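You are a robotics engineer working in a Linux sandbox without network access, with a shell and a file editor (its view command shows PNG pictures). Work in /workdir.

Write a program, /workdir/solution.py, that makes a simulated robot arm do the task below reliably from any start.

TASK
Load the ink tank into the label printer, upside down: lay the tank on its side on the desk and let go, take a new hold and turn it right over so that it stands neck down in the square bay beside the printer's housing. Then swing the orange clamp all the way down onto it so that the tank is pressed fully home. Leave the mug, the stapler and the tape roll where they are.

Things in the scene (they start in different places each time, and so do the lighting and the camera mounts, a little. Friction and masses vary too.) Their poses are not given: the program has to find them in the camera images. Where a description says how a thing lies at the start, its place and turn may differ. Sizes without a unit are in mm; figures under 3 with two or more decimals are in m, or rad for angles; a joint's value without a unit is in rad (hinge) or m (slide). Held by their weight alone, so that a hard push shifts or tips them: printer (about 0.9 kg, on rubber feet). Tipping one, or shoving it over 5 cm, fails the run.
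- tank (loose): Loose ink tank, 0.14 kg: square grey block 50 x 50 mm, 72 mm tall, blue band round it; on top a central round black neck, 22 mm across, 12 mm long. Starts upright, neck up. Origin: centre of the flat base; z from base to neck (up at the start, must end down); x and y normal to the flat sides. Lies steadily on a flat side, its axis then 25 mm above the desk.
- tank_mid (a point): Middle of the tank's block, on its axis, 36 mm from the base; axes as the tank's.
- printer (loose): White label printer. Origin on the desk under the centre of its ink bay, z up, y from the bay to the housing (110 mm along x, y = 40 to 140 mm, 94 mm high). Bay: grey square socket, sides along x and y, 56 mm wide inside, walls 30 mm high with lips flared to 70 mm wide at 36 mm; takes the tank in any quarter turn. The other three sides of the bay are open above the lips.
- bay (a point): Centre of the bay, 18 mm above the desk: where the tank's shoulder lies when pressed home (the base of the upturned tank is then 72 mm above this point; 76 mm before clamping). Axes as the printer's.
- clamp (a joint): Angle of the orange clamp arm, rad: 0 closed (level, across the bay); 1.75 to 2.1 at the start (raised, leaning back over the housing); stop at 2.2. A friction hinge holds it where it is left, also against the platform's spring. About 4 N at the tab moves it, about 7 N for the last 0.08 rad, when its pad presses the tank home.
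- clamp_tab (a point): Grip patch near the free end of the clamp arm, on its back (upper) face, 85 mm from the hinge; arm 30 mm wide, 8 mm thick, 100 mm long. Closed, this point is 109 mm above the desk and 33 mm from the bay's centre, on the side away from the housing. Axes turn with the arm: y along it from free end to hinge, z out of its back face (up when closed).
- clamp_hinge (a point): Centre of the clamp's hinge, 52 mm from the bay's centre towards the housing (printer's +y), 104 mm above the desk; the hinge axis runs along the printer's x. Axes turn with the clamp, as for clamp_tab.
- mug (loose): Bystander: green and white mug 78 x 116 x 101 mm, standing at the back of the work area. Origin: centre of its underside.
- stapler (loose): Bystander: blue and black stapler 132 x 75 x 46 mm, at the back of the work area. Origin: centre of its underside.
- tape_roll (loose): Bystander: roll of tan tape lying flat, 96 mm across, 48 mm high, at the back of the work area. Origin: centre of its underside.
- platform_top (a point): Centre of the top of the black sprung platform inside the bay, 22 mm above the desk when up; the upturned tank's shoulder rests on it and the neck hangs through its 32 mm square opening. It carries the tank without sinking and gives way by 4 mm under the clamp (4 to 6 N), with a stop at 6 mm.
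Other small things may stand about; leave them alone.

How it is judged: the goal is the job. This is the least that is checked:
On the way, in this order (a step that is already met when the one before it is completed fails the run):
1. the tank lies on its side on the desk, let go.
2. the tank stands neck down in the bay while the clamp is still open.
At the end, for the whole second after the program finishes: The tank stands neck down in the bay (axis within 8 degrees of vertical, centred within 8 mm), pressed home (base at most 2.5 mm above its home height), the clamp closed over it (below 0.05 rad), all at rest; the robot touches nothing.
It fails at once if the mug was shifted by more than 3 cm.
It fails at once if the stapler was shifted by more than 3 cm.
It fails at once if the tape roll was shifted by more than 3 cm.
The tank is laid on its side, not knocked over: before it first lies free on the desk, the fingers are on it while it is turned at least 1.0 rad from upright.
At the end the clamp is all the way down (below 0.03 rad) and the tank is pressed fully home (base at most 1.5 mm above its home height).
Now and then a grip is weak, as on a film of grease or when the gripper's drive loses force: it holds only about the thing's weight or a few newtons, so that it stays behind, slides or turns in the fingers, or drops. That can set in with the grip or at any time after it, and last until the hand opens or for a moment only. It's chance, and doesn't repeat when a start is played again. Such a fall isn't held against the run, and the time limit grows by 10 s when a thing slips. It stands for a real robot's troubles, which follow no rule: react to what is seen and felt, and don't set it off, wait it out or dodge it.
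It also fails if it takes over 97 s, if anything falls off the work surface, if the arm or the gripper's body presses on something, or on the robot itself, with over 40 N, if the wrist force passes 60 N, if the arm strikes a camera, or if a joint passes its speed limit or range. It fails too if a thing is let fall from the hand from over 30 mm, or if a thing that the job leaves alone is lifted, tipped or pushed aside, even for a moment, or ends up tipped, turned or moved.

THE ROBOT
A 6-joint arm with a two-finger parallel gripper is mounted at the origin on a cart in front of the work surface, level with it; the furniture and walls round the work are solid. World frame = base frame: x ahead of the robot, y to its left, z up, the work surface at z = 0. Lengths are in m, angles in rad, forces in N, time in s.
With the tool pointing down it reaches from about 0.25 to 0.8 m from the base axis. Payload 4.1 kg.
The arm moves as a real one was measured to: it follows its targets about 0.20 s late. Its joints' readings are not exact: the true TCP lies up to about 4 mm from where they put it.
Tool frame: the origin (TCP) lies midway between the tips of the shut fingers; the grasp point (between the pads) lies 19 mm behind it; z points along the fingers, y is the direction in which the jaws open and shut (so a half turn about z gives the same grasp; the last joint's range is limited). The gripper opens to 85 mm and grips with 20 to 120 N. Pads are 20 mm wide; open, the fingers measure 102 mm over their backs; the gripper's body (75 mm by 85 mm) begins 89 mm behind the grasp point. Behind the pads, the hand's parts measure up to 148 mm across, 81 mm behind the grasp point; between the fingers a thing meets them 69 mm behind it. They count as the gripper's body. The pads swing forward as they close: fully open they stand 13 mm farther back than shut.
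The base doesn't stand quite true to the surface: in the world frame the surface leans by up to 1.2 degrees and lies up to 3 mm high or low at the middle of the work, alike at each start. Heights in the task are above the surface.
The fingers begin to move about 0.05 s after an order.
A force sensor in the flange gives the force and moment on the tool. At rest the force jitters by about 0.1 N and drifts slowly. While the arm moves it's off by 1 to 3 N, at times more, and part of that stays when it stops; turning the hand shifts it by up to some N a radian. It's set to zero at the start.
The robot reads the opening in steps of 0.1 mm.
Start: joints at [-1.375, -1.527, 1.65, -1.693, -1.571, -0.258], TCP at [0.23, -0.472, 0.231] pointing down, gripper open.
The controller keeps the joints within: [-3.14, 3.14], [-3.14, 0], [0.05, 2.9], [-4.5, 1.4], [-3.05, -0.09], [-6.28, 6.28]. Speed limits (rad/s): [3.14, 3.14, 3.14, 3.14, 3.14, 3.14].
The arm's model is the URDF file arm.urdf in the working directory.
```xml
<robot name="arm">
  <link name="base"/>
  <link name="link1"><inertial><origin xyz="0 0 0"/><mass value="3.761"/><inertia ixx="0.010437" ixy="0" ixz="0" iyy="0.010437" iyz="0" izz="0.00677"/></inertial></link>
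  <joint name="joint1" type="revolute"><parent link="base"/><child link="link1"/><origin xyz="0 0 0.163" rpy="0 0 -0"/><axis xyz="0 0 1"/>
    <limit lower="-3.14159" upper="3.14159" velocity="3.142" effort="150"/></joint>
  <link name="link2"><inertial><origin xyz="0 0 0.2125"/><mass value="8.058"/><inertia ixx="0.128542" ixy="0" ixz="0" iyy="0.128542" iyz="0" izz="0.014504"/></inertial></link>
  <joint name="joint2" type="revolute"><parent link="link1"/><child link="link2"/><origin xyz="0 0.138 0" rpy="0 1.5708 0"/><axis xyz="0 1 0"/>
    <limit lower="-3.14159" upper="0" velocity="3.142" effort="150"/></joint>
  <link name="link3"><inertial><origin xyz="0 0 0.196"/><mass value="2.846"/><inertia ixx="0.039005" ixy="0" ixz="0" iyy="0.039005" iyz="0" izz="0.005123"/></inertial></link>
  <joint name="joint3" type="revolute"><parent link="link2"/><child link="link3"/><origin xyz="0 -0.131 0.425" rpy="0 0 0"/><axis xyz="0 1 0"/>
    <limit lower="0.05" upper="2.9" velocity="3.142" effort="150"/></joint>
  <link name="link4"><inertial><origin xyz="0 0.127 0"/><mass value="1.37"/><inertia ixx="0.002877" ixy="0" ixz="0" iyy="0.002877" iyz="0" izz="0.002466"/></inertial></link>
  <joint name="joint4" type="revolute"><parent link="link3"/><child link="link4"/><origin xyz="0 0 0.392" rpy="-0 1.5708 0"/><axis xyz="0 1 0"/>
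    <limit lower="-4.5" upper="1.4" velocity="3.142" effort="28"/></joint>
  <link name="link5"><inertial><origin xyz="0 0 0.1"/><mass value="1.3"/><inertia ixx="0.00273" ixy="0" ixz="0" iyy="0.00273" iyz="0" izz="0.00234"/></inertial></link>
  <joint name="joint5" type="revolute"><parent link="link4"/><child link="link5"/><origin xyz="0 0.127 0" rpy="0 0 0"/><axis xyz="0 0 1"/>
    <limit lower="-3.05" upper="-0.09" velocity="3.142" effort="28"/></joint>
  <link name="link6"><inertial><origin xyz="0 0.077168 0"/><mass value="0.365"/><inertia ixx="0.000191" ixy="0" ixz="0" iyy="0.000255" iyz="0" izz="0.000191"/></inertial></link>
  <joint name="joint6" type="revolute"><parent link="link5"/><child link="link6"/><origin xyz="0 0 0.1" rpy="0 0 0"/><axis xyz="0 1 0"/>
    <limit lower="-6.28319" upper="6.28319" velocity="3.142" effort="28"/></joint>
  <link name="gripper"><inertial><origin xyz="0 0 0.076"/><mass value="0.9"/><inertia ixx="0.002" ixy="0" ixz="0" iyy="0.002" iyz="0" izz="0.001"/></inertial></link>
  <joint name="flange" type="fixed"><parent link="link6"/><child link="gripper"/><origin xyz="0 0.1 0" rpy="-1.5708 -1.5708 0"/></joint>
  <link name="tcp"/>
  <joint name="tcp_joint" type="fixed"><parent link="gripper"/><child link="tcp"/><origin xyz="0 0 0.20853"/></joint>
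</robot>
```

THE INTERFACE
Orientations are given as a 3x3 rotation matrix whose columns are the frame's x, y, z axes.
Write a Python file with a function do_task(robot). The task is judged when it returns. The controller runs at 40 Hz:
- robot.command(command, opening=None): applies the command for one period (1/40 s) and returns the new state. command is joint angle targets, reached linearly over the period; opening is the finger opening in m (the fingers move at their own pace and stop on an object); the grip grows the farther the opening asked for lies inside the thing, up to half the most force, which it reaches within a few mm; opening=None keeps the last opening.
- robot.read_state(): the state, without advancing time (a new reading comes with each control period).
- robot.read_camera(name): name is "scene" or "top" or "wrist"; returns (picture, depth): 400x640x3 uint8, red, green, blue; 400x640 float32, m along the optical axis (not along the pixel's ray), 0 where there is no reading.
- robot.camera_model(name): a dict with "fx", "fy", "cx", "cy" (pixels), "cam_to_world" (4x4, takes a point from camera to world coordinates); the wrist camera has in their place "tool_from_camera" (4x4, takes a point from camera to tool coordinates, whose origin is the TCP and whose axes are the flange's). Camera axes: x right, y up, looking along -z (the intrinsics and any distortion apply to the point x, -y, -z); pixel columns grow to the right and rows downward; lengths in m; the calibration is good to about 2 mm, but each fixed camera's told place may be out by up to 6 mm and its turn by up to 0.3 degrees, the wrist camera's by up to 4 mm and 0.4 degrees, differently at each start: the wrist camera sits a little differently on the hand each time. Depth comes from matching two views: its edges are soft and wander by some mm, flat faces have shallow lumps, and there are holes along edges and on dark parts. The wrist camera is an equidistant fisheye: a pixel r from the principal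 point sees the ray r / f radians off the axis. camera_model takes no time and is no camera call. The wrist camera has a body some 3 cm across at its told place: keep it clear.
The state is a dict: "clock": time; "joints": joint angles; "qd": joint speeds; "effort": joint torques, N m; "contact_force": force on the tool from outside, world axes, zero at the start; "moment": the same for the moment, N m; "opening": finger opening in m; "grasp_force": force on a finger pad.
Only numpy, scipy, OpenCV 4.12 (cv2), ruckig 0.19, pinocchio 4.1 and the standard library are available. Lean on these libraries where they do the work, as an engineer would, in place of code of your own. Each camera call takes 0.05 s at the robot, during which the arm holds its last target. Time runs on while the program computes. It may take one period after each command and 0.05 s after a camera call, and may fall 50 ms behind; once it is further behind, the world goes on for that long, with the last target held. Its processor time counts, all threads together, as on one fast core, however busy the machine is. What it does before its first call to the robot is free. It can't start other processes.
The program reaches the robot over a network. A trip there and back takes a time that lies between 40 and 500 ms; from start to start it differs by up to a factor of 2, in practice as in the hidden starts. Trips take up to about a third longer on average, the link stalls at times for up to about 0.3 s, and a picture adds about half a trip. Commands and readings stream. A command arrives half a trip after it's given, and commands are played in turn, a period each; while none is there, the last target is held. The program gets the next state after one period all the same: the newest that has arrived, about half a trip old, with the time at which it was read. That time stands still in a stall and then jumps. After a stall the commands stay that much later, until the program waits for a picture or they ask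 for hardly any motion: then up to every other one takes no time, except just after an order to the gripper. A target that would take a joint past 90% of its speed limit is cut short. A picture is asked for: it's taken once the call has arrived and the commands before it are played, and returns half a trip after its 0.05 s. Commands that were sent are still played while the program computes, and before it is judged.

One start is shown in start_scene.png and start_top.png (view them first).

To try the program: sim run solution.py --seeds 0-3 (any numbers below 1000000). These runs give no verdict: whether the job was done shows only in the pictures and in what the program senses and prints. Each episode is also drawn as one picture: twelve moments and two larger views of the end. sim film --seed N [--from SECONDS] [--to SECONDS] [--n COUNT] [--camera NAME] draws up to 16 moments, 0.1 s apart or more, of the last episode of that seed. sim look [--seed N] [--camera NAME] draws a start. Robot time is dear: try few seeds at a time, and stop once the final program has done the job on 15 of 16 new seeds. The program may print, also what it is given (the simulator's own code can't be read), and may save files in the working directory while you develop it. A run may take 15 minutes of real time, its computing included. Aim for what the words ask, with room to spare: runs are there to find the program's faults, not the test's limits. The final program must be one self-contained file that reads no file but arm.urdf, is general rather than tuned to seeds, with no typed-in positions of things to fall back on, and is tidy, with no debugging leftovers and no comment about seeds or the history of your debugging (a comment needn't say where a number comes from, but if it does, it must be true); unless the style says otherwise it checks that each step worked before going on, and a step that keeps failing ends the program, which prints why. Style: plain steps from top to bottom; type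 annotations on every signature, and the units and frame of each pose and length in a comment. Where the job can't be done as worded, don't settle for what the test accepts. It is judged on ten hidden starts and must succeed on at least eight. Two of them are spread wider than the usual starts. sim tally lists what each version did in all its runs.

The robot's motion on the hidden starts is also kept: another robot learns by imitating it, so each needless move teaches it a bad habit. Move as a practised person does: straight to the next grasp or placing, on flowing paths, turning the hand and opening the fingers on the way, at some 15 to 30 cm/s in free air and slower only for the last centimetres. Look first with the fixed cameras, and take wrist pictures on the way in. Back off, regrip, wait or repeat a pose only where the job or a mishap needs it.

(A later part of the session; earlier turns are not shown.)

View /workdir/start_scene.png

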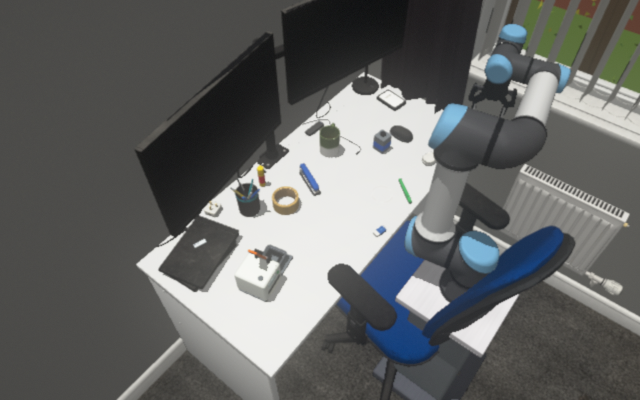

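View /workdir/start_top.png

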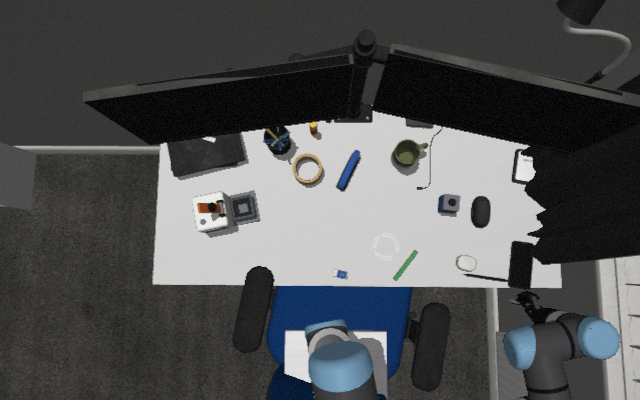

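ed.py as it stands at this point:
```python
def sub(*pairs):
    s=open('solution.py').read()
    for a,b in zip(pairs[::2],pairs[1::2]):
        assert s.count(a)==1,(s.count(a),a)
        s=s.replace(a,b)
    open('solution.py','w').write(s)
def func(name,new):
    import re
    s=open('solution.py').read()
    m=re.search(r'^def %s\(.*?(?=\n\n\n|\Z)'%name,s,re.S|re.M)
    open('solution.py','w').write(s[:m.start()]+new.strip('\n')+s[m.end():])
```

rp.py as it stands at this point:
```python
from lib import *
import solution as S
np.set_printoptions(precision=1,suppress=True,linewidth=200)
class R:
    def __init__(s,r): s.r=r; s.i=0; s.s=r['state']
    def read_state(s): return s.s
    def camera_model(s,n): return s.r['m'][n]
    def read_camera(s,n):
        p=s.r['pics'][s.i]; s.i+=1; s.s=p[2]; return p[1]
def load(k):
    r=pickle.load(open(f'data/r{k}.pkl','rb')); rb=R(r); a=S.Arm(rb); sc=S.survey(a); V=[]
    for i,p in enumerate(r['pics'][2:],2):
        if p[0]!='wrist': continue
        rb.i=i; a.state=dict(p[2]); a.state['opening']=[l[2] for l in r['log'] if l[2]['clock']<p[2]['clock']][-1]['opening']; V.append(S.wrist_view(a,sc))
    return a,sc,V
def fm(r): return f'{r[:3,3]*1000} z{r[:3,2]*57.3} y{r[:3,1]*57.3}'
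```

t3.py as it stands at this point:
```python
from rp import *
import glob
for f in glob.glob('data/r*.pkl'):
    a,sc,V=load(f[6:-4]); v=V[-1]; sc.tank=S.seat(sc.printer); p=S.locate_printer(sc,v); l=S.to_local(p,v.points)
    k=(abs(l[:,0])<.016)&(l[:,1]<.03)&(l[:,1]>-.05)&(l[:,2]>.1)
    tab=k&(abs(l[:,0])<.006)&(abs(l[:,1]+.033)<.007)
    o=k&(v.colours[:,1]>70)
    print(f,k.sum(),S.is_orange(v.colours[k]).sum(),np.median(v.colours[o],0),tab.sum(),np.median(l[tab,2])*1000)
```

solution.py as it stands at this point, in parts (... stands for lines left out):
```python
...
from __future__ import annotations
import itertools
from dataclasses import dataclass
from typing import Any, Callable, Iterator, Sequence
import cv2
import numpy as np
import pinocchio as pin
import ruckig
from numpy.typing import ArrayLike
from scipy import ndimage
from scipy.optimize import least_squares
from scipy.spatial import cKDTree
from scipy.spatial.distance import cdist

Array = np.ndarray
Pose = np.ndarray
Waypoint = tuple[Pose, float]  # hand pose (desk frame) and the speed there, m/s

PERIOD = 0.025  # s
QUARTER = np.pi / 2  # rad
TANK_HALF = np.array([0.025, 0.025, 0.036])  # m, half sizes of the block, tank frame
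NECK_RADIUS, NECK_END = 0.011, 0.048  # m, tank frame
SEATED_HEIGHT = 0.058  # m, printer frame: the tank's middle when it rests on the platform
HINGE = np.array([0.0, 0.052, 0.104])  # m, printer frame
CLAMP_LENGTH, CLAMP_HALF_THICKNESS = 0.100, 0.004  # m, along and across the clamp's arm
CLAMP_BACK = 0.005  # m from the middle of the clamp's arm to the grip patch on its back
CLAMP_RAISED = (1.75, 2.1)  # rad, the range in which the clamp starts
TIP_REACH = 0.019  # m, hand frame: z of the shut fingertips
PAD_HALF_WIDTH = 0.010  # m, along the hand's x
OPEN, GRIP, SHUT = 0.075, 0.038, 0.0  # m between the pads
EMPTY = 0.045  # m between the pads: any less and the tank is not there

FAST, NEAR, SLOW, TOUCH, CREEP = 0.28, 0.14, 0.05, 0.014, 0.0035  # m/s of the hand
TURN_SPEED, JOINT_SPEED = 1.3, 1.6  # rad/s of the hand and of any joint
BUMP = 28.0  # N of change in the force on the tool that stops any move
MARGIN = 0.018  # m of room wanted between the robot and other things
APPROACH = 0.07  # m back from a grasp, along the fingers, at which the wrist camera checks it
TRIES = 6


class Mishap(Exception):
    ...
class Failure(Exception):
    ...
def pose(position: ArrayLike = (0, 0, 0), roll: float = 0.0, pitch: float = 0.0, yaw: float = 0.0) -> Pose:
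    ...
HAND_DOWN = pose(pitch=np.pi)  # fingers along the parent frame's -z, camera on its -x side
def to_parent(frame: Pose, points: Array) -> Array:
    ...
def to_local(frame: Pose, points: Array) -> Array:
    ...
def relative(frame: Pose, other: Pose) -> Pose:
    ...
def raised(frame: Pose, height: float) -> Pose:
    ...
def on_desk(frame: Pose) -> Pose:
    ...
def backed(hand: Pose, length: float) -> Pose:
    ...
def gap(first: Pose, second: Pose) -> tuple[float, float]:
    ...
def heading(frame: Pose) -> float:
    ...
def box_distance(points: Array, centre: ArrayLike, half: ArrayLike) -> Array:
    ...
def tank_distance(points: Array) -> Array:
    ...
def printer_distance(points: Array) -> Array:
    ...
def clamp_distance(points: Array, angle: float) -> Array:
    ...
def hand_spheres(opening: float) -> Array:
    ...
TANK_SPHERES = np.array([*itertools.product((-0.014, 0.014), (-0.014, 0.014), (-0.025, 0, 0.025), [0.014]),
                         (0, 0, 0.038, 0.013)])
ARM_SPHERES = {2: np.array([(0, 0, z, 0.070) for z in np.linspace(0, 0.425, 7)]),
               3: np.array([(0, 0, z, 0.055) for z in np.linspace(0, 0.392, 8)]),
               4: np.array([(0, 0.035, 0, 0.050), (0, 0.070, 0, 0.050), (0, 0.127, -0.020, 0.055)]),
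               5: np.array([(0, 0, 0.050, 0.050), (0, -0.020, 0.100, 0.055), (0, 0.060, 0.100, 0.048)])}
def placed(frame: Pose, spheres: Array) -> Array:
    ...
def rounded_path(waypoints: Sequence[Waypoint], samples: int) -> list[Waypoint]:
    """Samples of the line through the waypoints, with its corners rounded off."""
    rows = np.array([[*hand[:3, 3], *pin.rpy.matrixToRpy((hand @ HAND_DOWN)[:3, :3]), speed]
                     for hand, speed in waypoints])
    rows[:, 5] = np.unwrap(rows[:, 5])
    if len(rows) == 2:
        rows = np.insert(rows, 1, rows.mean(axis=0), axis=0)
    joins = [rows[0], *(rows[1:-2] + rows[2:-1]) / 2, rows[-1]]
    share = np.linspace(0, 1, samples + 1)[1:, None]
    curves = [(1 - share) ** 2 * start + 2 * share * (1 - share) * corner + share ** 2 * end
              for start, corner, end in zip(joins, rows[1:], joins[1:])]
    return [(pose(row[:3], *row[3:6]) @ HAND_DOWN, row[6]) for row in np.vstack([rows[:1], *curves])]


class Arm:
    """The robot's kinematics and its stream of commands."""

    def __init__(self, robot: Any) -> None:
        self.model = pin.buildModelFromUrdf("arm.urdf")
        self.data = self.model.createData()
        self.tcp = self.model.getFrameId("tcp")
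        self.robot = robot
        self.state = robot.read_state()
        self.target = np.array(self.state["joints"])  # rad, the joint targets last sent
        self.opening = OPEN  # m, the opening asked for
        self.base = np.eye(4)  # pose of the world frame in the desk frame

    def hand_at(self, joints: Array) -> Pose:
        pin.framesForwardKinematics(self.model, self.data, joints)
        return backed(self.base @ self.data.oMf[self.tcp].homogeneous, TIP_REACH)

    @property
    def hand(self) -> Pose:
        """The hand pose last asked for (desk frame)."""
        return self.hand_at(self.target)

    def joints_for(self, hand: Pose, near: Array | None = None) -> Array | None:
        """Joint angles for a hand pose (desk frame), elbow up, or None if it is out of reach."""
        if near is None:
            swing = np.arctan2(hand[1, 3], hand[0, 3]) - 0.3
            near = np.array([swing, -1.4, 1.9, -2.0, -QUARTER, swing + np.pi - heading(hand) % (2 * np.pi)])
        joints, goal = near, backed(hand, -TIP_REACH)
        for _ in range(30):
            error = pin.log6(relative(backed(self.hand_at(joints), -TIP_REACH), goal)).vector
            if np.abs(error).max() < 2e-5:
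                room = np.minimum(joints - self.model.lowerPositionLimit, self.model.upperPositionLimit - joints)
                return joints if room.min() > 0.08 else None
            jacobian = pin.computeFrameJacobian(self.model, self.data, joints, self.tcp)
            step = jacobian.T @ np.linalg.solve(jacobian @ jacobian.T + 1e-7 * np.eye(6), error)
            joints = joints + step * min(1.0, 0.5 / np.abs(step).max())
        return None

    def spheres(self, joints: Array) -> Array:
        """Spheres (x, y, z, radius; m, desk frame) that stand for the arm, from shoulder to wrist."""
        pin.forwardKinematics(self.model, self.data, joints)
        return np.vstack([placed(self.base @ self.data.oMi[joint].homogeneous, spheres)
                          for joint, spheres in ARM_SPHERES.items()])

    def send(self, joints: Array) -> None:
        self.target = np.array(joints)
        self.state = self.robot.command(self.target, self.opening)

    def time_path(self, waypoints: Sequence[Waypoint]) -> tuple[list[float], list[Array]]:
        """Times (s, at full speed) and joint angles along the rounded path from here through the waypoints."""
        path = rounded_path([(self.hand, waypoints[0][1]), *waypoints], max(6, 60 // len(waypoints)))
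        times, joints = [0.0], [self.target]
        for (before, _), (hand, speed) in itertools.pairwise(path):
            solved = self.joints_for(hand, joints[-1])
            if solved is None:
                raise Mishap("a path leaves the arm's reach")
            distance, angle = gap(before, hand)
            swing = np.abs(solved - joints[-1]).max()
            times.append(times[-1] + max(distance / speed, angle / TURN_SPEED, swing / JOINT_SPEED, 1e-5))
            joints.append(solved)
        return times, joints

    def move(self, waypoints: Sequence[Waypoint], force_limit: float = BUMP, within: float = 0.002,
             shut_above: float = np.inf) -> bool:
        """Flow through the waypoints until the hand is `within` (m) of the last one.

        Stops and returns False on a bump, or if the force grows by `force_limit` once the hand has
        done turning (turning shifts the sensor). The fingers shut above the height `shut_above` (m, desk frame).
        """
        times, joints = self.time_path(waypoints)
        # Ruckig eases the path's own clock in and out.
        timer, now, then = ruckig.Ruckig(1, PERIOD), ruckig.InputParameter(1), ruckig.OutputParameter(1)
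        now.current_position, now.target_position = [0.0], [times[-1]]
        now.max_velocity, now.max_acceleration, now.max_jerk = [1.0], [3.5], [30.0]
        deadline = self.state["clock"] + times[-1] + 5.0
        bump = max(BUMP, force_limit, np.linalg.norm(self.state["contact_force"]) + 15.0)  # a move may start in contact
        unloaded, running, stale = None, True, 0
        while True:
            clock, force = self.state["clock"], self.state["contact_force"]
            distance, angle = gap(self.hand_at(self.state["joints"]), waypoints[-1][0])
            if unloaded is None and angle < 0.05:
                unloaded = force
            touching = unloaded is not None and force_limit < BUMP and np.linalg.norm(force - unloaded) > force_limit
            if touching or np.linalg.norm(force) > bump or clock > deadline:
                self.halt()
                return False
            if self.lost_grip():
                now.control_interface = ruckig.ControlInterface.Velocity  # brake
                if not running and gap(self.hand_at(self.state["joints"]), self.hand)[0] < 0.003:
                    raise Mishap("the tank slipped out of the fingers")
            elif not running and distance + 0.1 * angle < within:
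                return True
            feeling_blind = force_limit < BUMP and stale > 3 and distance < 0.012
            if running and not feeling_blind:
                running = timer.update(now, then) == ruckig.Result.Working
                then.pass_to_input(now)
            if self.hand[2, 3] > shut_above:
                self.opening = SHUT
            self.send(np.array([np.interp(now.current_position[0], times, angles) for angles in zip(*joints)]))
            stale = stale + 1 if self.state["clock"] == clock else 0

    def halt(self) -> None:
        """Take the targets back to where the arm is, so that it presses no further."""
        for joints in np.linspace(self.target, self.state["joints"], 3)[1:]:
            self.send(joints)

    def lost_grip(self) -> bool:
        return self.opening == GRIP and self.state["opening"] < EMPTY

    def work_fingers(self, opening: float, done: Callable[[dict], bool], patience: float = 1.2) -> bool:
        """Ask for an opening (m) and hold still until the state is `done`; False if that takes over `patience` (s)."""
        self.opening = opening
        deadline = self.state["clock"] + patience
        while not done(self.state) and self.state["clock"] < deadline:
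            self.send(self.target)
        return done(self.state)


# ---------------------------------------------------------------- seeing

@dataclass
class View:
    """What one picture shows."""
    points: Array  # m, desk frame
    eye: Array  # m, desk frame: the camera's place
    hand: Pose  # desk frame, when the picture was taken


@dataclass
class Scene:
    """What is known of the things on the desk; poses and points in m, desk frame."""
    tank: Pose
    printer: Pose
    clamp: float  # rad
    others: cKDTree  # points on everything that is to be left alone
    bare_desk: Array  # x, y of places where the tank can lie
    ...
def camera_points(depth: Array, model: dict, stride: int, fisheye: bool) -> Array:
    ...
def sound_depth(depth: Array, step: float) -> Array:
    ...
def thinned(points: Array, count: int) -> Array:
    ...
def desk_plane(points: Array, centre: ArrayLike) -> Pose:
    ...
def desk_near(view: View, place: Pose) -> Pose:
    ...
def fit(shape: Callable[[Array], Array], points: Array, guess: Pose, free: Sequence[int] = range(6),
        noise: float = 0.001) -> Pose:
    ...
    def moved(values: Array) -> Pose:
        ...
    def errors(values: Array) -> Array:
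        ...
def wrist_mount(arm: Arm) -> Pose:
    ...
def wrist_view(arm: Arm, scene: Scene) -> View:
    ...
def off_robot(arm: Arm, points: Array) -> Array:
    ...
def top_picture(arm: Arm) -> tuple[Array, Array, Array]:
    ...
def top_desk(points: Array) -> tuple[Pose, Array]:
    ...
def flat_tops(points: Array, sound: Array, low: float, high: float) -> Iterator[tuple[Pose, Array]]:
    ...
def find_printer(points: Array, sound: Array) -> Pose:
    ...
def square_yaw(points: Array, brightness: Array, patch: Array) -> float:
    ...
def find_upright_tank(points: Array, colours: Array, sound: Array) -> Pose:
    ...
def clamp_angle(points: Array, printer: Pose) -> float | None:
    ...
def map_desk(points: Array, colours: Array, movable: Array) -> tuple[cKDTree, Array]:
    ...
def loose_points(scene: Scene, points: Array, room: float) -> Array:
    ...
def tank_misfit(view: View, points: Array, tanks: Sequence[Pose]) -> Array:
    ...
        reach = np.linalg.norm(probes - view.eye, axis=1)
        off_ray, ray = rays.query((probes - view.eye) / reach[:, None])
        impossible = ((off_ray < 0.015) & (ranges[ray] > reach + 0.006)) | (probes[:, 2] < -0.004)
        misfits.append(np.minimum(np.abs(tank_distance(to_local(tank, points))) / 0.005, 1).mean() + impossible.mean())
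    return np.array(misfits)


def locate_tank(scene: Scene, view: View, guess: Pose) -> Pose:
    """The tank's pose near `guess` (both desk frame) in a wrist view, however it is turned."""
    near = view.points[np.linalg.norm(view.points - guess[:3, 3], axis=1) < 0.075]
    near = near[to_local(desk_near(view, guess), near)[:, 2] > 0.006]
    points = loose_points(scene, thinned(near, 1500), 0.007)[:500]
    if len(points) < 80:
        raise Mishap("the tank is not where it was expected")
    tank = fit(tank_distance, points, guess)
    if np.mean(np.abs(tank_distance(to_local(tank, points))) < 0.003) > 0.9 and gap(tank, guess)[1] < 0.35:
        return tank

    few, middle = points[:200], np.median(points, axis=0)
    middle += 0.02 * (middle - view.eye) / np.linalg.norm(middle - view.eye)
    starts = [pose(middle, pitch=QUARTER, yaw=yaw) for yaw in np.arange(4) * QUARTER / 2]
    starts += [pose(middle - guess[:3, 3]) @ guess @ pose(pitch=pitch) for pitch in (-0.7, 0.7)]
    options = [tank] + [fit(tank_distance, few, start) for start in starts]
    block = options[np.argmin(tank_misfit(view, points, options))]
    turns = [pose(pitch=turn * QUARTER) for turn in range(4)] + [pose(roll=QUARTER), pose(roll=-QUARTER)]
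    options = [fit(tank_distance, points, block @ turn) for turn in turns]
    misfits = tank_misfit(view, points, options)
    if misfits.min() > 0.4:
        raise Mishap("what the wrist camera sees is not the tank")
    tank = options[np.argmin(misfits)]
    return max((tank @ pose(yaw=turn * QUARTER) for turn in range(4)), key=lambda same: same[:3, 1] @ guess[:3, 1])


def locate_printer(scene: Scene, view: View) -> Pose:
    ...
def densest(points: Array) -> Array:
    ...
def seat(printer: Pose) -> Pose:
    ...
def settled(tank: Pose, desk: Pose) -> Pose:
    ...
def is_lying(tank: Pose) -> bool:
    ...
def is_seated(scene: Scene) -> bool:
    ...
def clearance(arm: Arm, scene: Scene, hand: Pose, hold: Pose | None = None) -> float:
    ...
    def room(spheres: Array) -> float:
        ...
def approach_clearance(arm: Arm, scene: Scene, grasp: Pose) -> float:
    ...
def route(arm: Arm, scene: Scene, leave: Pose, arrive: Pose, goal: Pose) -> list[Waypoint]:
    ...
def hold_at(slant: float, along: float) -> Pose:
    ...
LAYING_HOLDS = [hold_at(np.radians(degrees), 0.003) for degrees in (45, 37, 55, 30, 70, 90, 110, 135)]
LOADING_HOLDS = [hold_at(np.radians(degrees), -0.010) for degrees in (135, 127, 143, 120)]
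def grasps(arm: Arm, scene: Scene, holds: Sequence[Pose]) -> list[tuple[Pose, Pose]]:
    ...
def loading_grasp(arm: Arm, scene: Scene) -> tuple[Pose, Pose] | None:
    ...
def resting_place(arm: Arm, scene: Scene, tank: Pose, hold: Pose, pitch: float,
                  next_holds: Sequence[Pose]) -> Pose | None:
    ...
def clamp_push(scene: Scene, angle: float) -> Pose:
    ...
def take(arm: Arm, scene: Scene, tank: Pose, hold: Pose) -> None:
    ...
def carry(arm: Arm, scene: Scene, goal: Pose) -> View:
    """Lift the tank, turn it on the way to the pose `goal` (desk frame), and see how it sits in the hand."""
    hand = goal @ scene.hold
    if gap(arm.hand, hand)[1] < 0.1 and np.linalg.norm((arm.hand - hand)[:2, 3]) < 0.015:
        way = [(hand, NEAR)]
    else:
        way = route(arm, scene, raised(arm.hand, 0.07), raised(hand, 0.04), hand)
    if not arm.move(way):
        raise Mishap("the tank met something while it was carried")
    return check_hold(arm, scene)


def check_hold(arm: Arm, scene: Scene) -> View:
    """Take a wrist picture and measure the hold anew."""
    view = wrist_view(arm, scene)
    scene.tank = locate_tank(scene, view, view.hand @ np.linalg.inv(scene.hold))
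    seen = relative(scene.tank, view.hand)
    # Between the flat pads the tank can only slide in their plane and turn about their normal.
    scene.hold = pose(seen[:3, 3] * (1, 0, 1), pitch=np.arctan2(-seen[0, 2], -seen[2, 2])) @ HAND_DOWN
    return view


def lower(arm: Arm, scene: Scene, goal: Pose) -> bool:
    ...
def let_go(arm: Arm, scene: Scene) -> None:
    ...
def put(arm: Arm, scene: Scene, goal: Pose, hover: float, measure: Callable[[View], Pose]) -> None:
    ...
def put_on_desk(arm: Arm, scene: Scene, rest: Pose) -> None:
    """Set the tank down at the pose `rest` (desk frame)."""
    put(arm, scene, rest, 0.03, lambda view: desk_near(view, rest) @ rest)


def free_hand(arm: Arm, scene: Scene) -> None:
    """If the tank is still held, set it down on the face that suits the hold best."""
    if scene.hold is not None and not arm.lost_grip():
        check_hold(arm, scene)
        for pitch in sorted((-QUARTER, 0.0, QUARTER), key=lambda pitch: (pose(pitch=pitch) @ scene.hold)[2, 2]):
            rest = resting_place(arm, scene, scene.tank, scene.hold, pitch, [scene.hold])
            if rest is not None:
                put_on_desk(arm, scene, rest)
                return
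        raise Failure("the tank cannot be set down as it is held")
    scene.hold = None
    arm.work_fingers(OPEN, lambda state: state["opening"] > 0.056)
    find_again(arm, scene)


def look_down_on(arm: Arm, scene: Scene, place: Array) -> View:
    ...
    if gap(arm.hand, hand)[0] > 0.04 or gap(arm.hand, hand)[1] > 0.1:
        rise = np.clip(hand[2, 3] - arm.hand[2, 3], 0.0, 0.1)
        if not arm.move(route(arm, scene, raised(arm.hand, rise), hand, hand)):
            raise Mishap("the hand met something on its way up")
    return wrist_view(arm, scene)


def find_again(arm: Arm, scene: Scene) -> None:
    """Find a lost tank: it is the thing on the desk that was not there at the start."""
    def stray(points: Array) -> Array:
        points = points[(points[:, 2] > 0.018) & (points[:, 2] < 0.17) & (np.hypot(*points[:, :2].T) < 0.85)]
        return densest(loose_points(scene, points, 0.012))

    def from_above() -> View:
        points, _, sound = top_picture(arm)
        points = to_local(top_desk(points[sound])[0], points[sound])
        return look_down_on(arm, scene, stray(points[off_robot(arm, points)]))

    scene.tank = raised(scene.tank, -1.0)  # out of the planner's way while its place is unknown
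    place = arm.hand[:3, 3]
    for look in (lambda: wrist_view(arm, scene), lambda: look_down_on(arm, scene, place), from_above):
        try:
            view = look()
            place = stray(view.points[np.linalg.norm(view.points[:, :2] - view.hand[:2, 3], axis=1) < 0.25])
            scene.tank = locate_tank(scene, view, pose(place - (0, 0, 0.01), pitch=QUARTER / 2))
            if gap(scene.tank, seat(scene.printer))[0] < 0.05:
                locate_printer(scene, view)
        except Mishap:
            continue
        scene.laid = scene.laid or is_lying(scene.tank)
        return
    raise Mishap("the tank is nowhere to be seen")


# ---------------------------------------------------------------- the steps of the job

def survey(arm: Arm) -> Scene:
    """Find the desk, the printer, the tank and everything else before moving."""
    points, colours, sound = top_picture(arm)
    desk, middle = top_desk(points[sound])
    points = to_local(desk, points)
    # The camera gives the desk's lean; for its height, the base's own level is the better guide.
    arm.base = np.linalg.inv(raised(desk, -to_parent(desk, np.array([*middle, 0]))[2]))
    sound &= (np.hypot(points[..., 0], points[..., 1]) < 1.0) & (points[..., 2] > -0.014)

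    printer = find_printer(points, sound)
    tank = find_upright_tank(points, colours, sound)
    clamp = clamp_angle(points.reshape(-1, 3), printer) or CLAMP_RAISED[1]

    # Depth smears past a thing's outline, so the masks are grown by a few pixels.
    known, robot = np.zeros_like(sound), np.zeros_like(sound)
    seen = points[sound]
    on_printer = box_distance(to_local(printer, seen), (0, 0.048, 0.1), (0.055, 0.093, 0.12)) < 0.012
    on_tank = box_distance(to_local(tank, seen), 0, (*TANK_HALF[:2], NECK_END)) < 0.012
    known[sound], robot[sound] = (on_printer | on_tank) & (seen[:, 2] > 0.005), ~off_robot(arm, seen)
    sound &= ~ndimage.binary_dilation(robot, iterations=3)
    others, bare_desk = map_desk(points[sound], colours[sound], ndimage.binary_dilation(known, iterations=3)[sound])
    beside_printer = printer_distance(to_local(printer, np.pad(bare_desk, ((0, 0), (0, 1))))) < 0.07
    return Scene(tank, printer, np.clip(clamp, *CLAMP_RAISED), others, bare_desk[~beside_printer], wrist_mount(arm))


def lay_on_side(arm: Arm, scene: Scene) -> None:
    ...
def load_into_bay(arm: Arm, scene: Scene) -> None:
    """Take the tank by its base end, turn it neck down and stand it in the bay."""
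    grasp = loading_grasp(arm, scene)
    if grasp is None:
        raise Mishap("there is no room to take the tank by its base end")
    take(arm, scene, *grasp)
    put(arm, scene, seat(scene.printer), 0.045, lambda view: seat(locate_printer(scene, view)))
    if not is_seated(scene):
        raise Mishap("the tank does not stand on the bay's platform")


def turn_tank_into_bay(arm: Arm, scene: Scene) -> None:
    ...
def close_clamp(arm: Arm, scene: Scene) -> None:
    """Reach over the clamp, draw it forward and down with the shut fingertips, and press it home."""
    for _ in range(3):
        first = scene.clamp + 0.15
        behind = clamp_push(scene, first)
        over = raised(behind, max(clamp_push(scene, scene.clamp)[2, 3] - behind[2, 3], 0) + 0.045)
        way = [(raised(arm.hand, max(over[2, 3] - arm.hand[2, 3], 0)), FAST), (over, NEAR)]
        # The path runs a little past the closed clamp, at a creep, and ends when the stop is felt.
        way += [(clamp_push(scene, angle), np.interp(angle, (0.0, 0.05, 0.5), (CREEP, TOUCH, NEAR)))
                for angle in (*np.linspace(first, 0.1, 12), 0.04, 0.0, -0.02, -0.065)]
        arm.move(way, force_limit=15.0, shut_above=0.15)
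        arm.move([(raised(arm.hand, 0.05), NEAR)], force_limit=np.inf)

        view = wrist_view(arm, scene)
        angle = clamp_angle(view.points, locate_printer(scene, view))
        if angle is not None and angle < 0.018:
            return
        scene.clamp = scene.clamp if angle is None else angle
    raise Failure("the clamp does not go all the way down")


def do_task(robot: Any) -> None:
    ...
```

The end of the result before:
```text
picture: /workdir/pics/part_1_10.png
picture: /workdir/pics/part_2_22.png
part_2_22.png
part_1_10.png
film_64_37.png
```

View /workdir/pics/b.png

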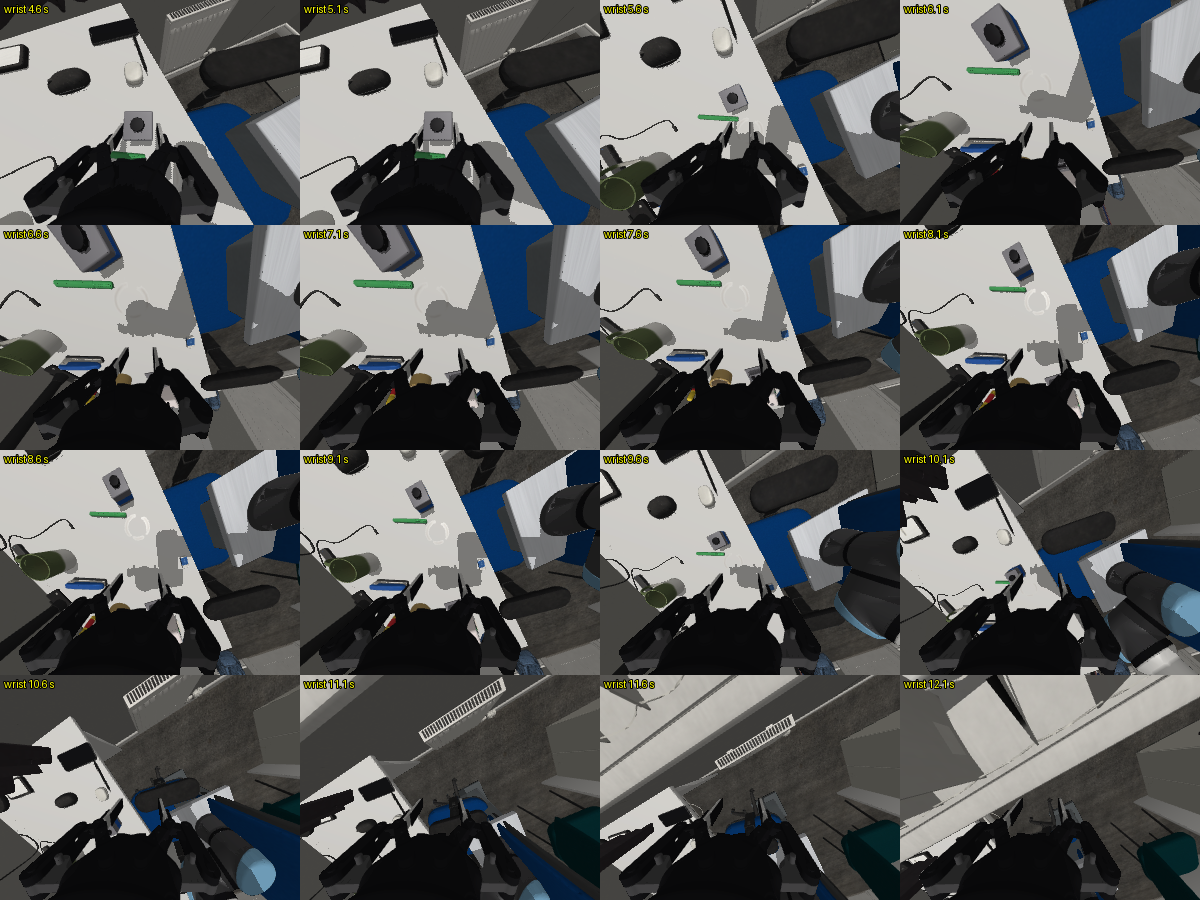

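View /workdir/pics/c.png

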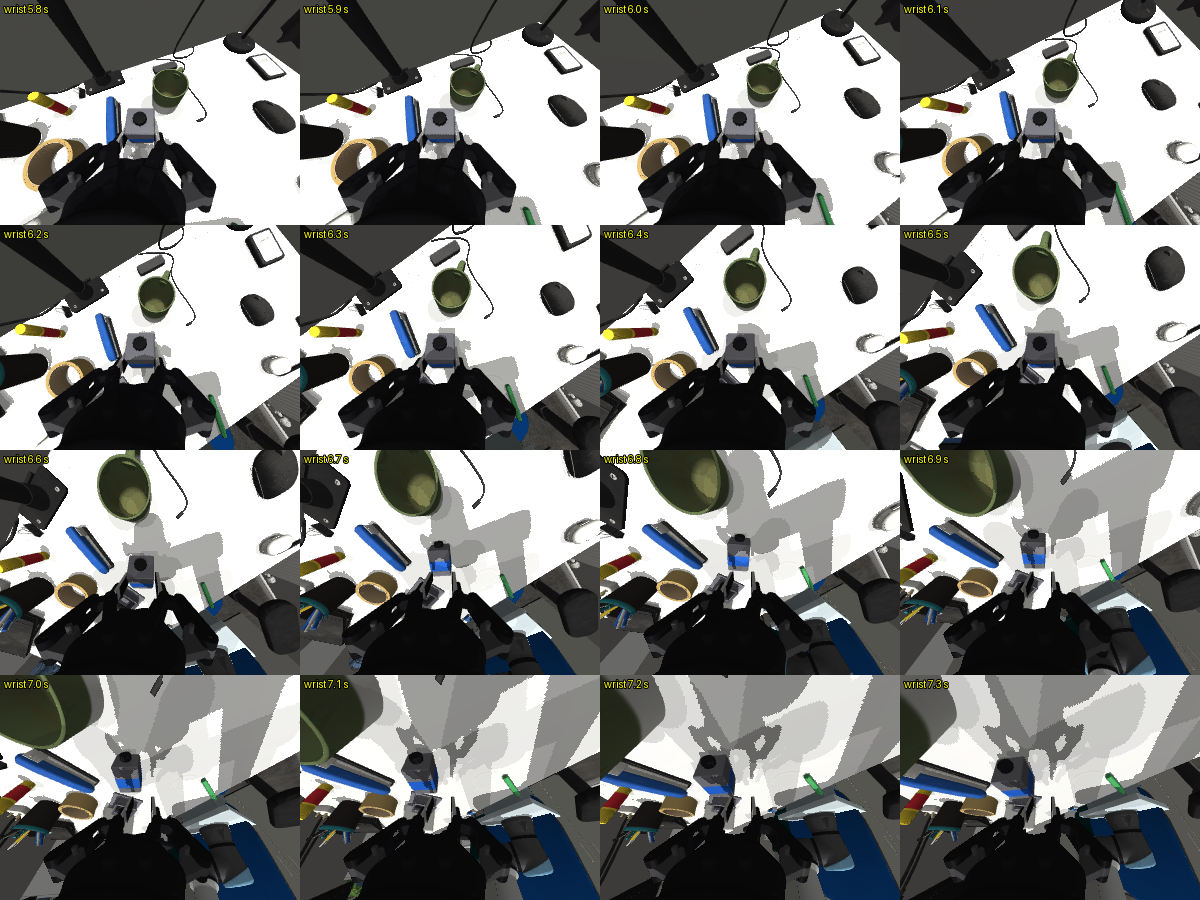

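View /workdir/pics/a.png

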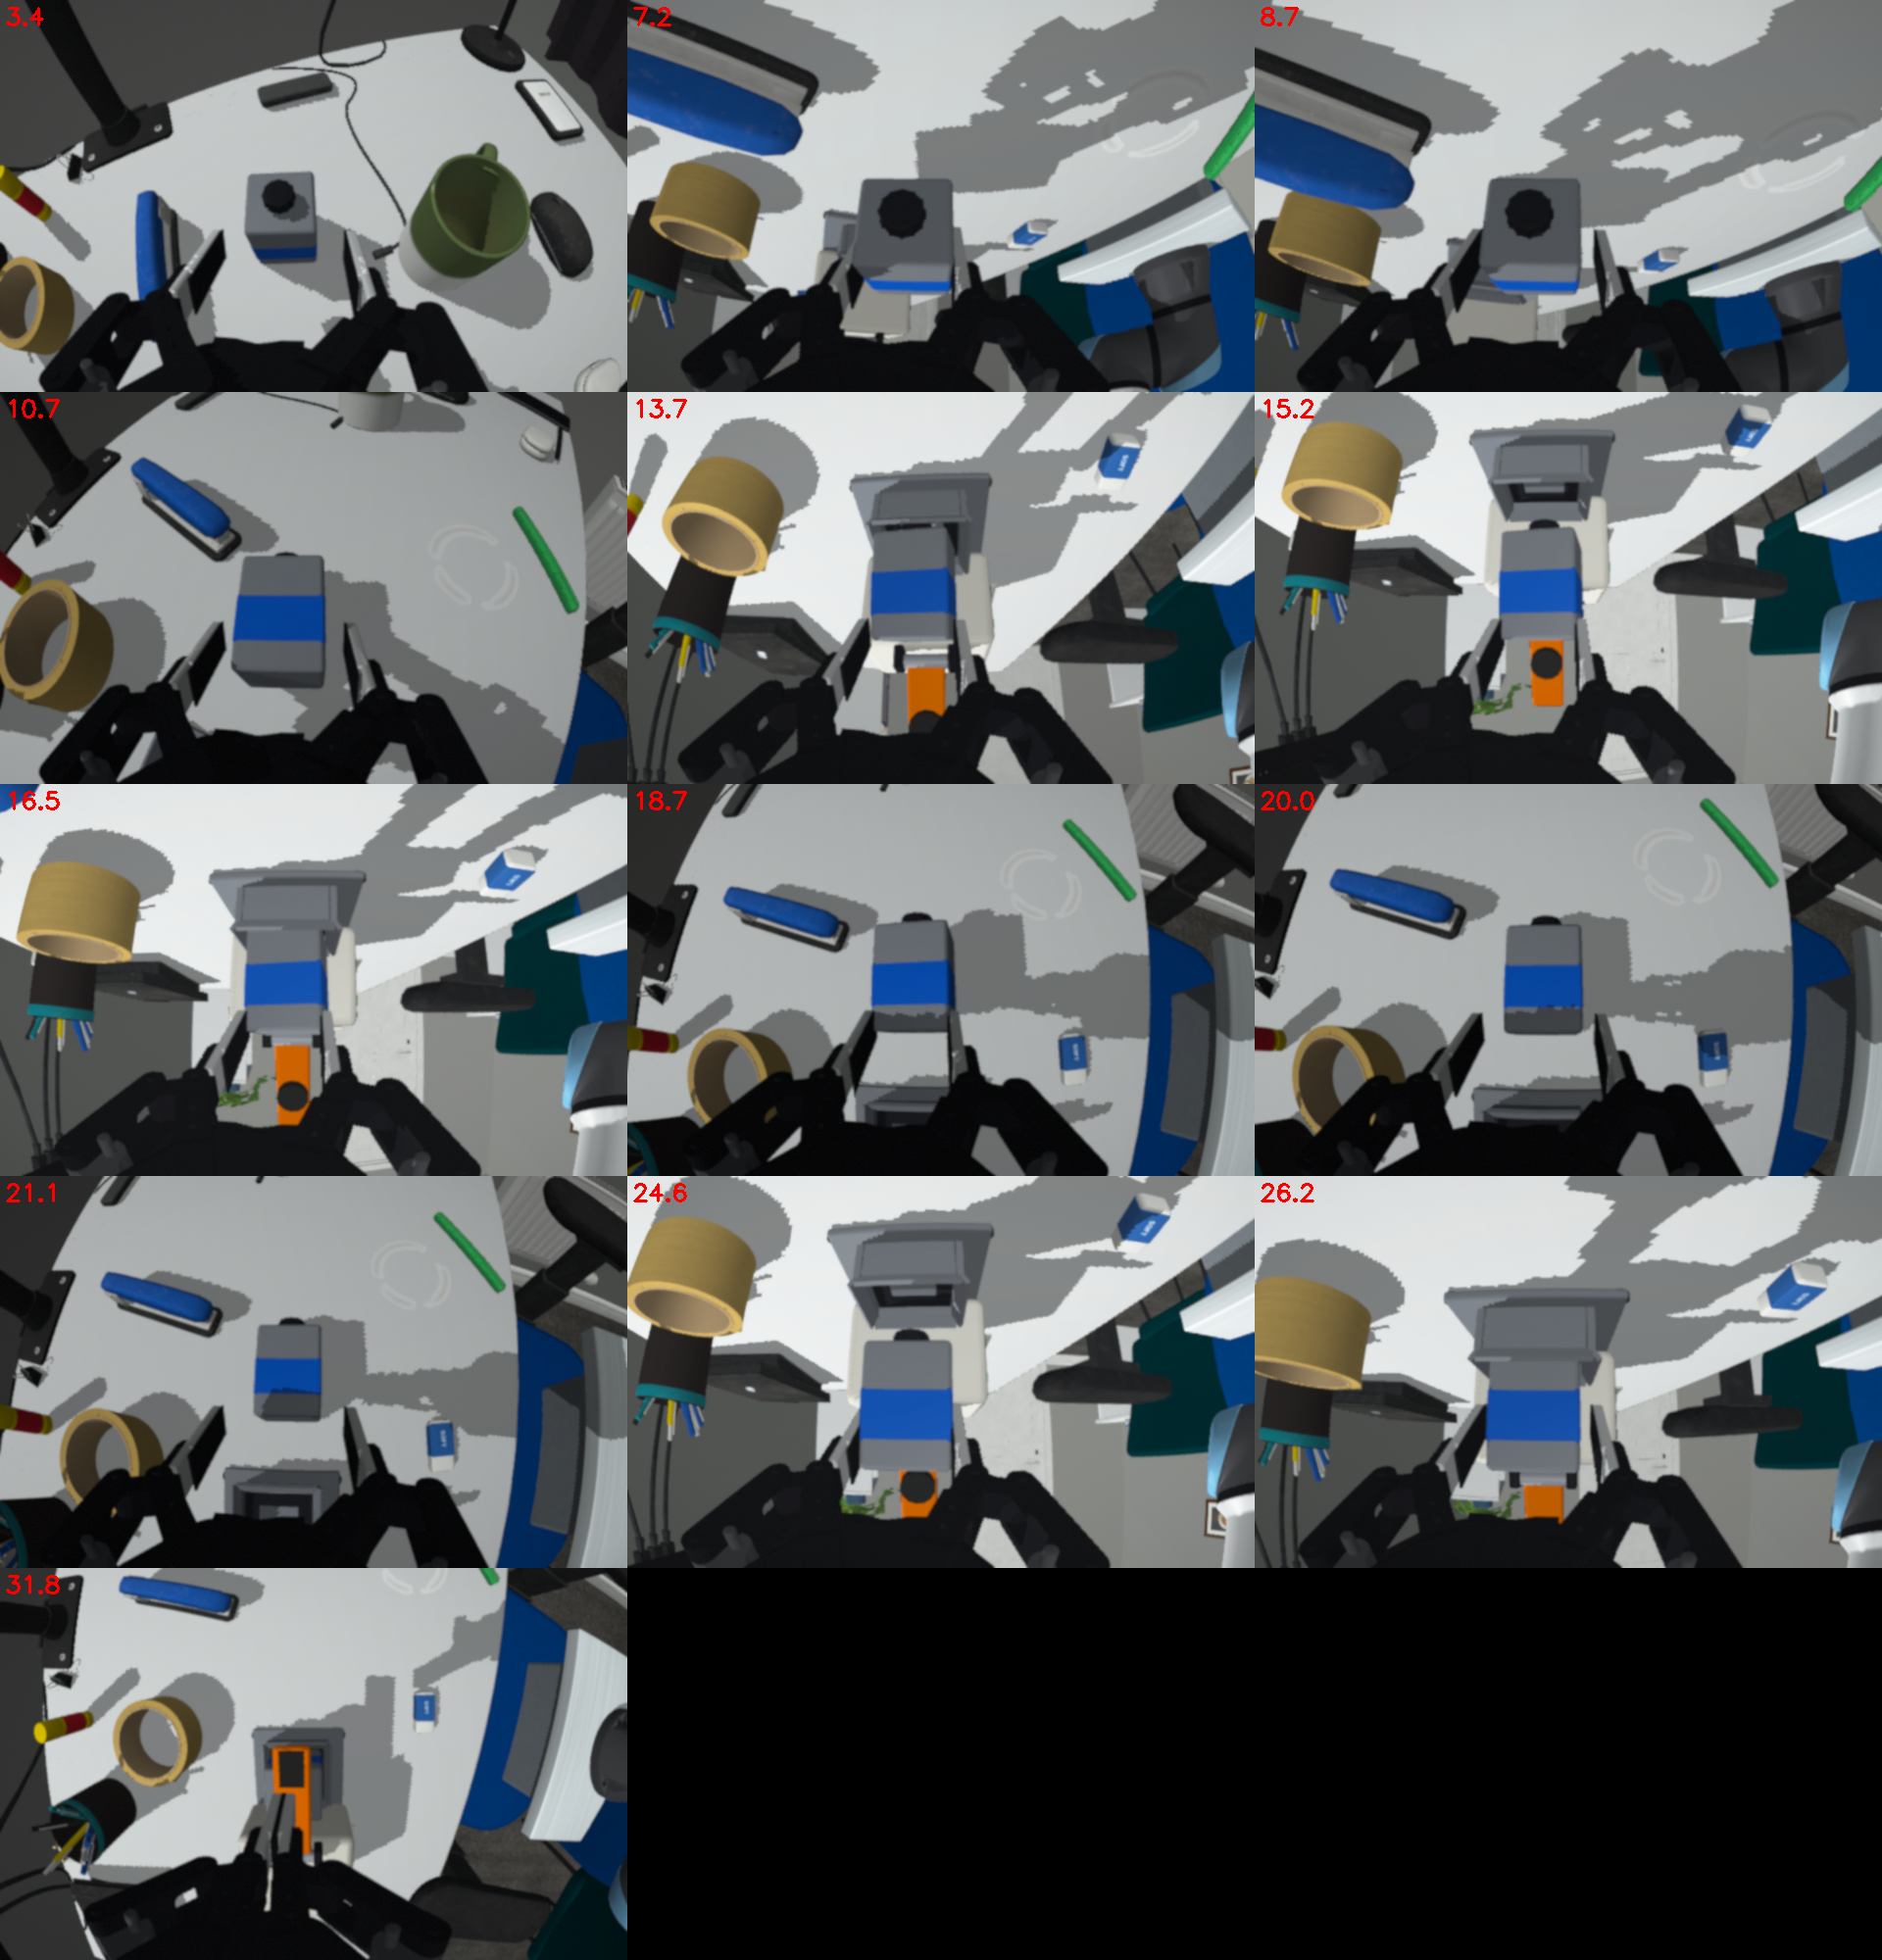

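```bash
cd /workdir; export OMP_NUM_THREADS=1; cat solution.py > exp.py; cat >> exp.py <<'E'
def do_task(robot):
    arm=Arm(robot); sc=survey(arm); take(arm,sc,*grasps(arm,sc,LAYING_HOLDS)[0])
    for o in (.045,.046,.047,.048,.0485,.049,.0495,.0485):
        arm.opening=o
        for _ in range(14): arm.send(arm.target)
        print(o,arm.state['opening'],arm.state['grasp_force'])
    h=arm.hand
    for i in range(100):
        arm.send(arm.joints_for(raised(h,-i*.00006),arm.target))
        if i%8==0: print(i*.06,round((arm.hand_at(arm.state['joints'])[2,3]-h[2,3])*1000,1),arm.state['contact_force'].round(1),arm.state['grasp_force'])
        if np.linalg.norm(arm.state['contact_force'])>38: arm.halt(); break
E
sim run exp.py --seeds 5
```

```text
seed 5: ran (10.25 s, 0.13 s of it while the program computed)
  peaks (forces smoothed over 0.04 s; joint_speed as a share of its limit): {'wrist_N': 42.57, 'joint_speed': 0.48}
  printed:
    0.045 0.048544 63.590877056121826
    0.046 0.048544 63.59037637710571
    0.047 0.048544 63.59078049659729
    0.048 0.048544 63.59057307243347
    0.0485 0.048692 57.678619623184204
    0.049 0.049136 38.47100794315338
    0.0495 0.04958 19.219551980495453
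    0.0485 0.049136 36.33003294467926
    0.0 0.3 [-6.2  0.4 -1.4] 36.33132576942444
    0.48 0.3 [-6.7  0.9 -0.5] 36.299811601638794
    0.96 0.2 [-7.9  1.8  3.5] 36.73836171627045
    1.44 0.1 [-10.    2.2   8. ] 37.280622124671936
    1.92 0.1 [-10.9   3.   12.9] 37.84588694572449
    2.4 0.0 [-12.7   4.3  18.3] 38.359118700027466
    2.88 -0.1 [-13.4   4.7  23.2] 38.73891055583954
    3.36 -0.1 [-14.5   5.4  27.9] 39.285845160484314
    3.84 -0.2 [-15.2   5.9  32.2] 39.615731835365295
seed 5 drawn, picture: /workdir/pics/film_65_5.png
1 run
```

```bash
cd /workdir; export OMP_NUM_THREADS=1; python3 - <<'E'
from ed import *
s=open('solution.py').read()
a=s.index("        deadline = self.state[\"clock\"] + times[-1]"); b=s.index("    def halt(self")
s=s[:a]+'''        started, unloaded, running, stale = self.state["clock"], None, True, 0
        while True:
            clock, force = self.state["clock"], self.state["contact_force"]
            distance, angle = gap(self.hand_at(self.state["joints"]), waypoints[-1][0])
            if self.lost_grip():
                self.come_to_rest()
                raise Mishap("the tank slipped out of the fingers")
            if unloaded is None and angle < 0.05:
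                unloaded = force
            touching = unloaded is not None and np.linalg.norm(force - unloaded) > force_limit
            bumped = np.linalg.norm(force) > BUMP and clock > started + 0.7  # a move may start in contact
            if touching or bumped or clock > started + times[-1] + 5.0:
                self.halt()
                return False
            if not running and distance + 0.1 * angle < within:
                return True
            feeling_blind = force_limit < np.inf and stale > 3 and distance < 0.012  # the link has stalled
            if running and not feeling_blind:
                running = timer.update(now, then) == ruckig.Result.Working
                then.pass_to_input(now)
            if self.hand[2, 3] > shut_above:
                self.opening = SHUT
            self.send(np.array([np.interp(now.current_position[0], times, angles) for angles in zip(*joints)]))
            stale = stale + 1 if self.state["clock"] == clock else 0

'''+s[b:]
open('solution.py','w').write(s)
sub("force_limit: float = BUMP","force_limit: float = np.inf",", NEAR)], force_limit=np.inf)",", NEAR)])",
"N of change in the force on the tool that","N on the tool that",
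'''        for joints in np.linspace(self.target, self.state["joints"], 3)[1:]:
            self.send(joints)
''','''        periods = 1 + int(np.abs(self.target - self.state["joints"]).max() / (JOINT_SPEED * PERIOD))
        for joints in np.linspace(self.target, self.state["joints"], periods + 1)[1:]:
            self.send(joints)

    def come_to_rest(self) -> None:
        """Stop short in free air: the targets, which run ahead of the arm, go back to meet it."""
        meeting = (2 * self.target + self.state["joints"]) / 3
        for joints in [*np.linspace(self.target, meeting, 5)[1:], *[meeting] * 14]:
            self.send(joints)
''',
'''    # Between the flat pads the tank can only slide in their plane and turn about their normal.
    scene.hold = pose(seen[:3, 3] * (1, 0, 1), pitch=np.arctan2(-seen[0, 2], -seen[2, 2])) @ HAND_DOWN
''','''    # Unless it hangs by a corner, the pads keep the tank centred and square to them.
    squared = pose(seen[:3, 3] * (1, 0, 1), pitch=np.arctan2(-seen[0, 2], -seen[2, 2])) @ HAND_DOWN
    scene.hold = squared if gap(seen, squared)[1] < 0.06 else seen
''',
"put(arm, scene, rest, 0.03,","put(arm, scene, rest, 0.045,","seat(scene.printer), 0.045,","seat(scene.printer), 0.052,",
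"raised(hand, 0.04), hand)","raised(hand, 0.03), hand)",
"    bare_desk: Array ","    desk_top: Delaunay  # the outline (x, y) of the desk\n    bare_desk: Array ",
"import cKDTree","import Delaunay, cKDTree",
"    return Scene(tank, printer, np.clip(clamp, *CLAMP_RAISED), others, bare_desk[~beside_printer], wrist_mount(arm))",
'''    labels, _ = ndimage.label(sound & (points[..., 2] < 0.014))
    desk_top = Delaunay(thinned(points[labels == 1 + np.argmax(np.bincount(labels.ravel())[1:])], 1500)[:, :2])
    return Scene(tank, printer, np.clip(clamp, *CLAMP_RAISED), others, desk_top, bare_desk[~beside_printer],
                 wrist_mount(arm))''')
func('find_again','''
def find_again(arm: Arm, scene: Scene) -> None:
    """Find a lost tank: it is the thing on the desk that is neither the printer nor one of the others."""
    def stray(points: Array) -> Array:
        points = points[(points[:, 2] > 0.018) & (points[:, 2] < 0.17)]
        points = points[np.linalg.norm(points[:, :2] - last_seen[:2], axis=1) < 0.45]
        return densest(loose_points(scene, points[scene.desk_top.find_simplex(points[:, :2]) >= 0], 0.012))

    def by_top_camera() -> View:
        points, _, sound = top_picture(arm)
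        points = to_local(top_desk(points[sound])[0], points[sound])
        return look_down_on(arm, scene, stray(points[off_robot(arm, points)]))

    last_seen = place = (scene.tank[:3, 3] + arm.hand[:3, 3]) / 2
    scene.tank = raised(on_desk(scene.tank), -1.0)  # out of the planner's way while its place is unknown
    for look in (lambda: wrist_view(arm, scene), lambda: look_down_on(arm, scene, place), by_top_camera):
        try:
            view = look()
            place = stray(view.points)
            scene.tank = locate_tank(scene, view, pose(place - (0, 0, 0.01), pitch=QUARTER / 2), search=True)
            if gap(scene.tank, seat(scene.printer))[0] < 0.05:
                locate_printer(scene, view)
        except Mishap:
            continue
        scene.laid = scene.laid or is_lying(scene.tank)
        return
    raise Mishap("the tank is nowhere to be seen")
''')
sub("view: View, guess: Pose) -> Pose:","view: View, guess: Pose, search: bool = False) -> Pose:",
'''in a wrist view, however it is turned."""''','''in a wrist view.

    All ways it may be turned are tried if it does not fit near the guess, or if `search` is set.
    """''',
"    if np.mean(np.abs(tank_distance(to_local(tank, points))) < 0.003) > 0.9 and gap(tank, guess)[1] < 0.35:","    explained = np.mean(np.abs(tank_distance(to_local(tank, points))) < 0.003)\n    if not search and explained > 0.9 and gap(tank, guess)[1] < 0.35:")
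E
python3 - <<'E'
s=open('/workdir/hooks.txt').read()
s=s.replace("    except Exception: traceback.print_exc(); print(traceback.format_exc())\n    print('key',key)\n    pickle","    except Exception: print(traceback.format_exc())\n    finally: print('key',key); pickle")
open('/workdir/hooks.txt','w').write(s)
E
cat > t7.py <<'E'
from rp import *
import glob
for f in sorted(glob.glob('data/r*.pkl')):
    a,sc,V=load(f[6:-4]); o=[]
    for v in V[:6]:
        p=v.points; p=p[(p[:,2]>.018)&(p[:,2]<.17)]; p=p[np.linalg.norm(p[:,:2]-v.hand[:2,3],axis=1)<.45]; p=S.loose_points(sc,p[sc.desk_top.find_simplex(p[:,:2])>=0],.012)
        def n(p):
            c=np.unique(np.round(p/.005),axis=0)*.005
            return max(map(len,S.cKDTree(c).query_ball_point(c,.045)),default=0)
        try:
            pl=S.densest(p); t=S.locate_tank(sc,v,S.pose(pl-(0,0,.01),pitch=.78),True); o.append('%d/%d z%.0f n%.2f,%.1f'%(n(p),n(p[np.linalg.norm(p-t[:3,3],axis=1)>.07]),t[2,3]*1000,t[2,2],t[1,2]))
        except S.Mishap as e: o.append(str(e)[:12])
    print(f[6:-4],' | '.join(o))
E
python3 t7.py
```

```text
0.354967 291/34 z37 n1.00,0.0 | 260/4 z55 n0.00,-0.9 | 284/12 z27 n-0.00,-0.9 | 320/40 z27 n0.00,-0.9 | 255/24 z102 n-1.00,-0.0 | 253/18 z60 n-1.00,-0.0
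0.356245 216/17 z36 n1.00,-0.0 | 191/17 z55 n0.00,-0.8 | what the wri | 182/3 z25 n0.00,-0.9 | 230/7 z102 n-1.00,-0.0 | 206/8 z61 n-1.00,0.0
0.357362 317/37 z36 n1.00,0.0 | 256/4 z55 n-0.00,-0.8 | 250/0 z23 n-0.00,-0.8 | 265/2 z26 n0.00,-0.8 | 259/35 z102 n-1.00,0.0 | 232/26 z56 n-1.00,0.0
0.358319 299/22 z32 n1.00,-0.0 | 259/30 z55 n-0.00,-1.0 | 300/19 z28 n-0.01,-1.0 | 293/9 z22 n0.00,-1.0 | 309/74 z27 n0.01,0.9 | 343/98 z23 n0.00,-0.9
0.365141 252/21 z38 n1.00,-0.0 | 249/17 z54 n-0.00,-0.9 | 241/18 z29 n-0.01,-0.9 | 304/13 z28 n-0.00,-0.9 | 190/8 z103 n-1.00,0.0 | 175/17 z62 n-1.00,0.0
0.367022 239/28 z34 n1.00,-0.0 | 237/21 z55 n0.00,-1.0 | 269/24 z28 n-0.00,-1.0 | 302/13 z23 n-0.00,-1.0 | 238/19 z103 n-1.00,-0.0 | 180/16 z61 n-1.00,-0.0
0.370357 278/33 z32 n1.00,0.0 | 252/18 z54 n0.00,-0.9 | 266/25 z27 n-0.01,-0.9 | 345/2 z23 n-0.00,-0.9 | 248/32 z68 n-0.95,-0.3 | 242/30 z104 n-1.00,-0.0
0.380789 249/25 z36 n1.00,-0.0 | 173/17 z54 n0.00,-1.0 | 134/22 z29 n-0.00,-1.0 | 179/51 z25 n0.00,-1.0 | 231/18 z98 n-1.00,-0.0 | 164/23 z70 n0.00,1.0
0.381007 304/39 z35 n1.00,-0.0 | 261/18 z54 n0.01,-0.8 | what the wri | 222/23 z25 n-0.00,-0.8 | 270/19 z102 n-1.00,-0.0 | 265/14 z62 n-1.00,-0.0
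0.382114 295/22 z37 n1.00,-0.0 | 249/16 z54 n0.00,-1.0 | 254/12 z27 n-0.01,-1.0 | 197/5 z26 n-0.00,-1.0 | 215/29 z102 n-1.00,0.0 | 177/16 z60 n-1.00,0.0
0.382279 291/43 z36 n1.00,-0.0 | 236/16 z55 n0.01,-1.0 | 244/5 z27 n-0.01,-1.0 | 267/47 z27 n0.01,-1.0 | 226/20 z103 n-1.00,0.0 | 143/25 z61 n-1.00,0.0
0.382984 268/102 z34 n1.00,0.0 | 276/3 z54 n-0.01,-1.0 | 242/2 z24 n-0.01,-1.0 | 221/16 z24 n-0.00,-1.0 | 213/24 z103 n-1.00,0.0 | 180/20 z58 n-1.00,0.0
0.385432 250/16 z34 n1.00,0.0 | 255/15 z55 n-0.00,-0.9 | 232/8 z25 n0.00,-0.9 | 324/5 z23 n0.01,-0.9 | 268/29 z102 n-1.00,0.0 | 250/16 z58 n-1.00,-0.0
```

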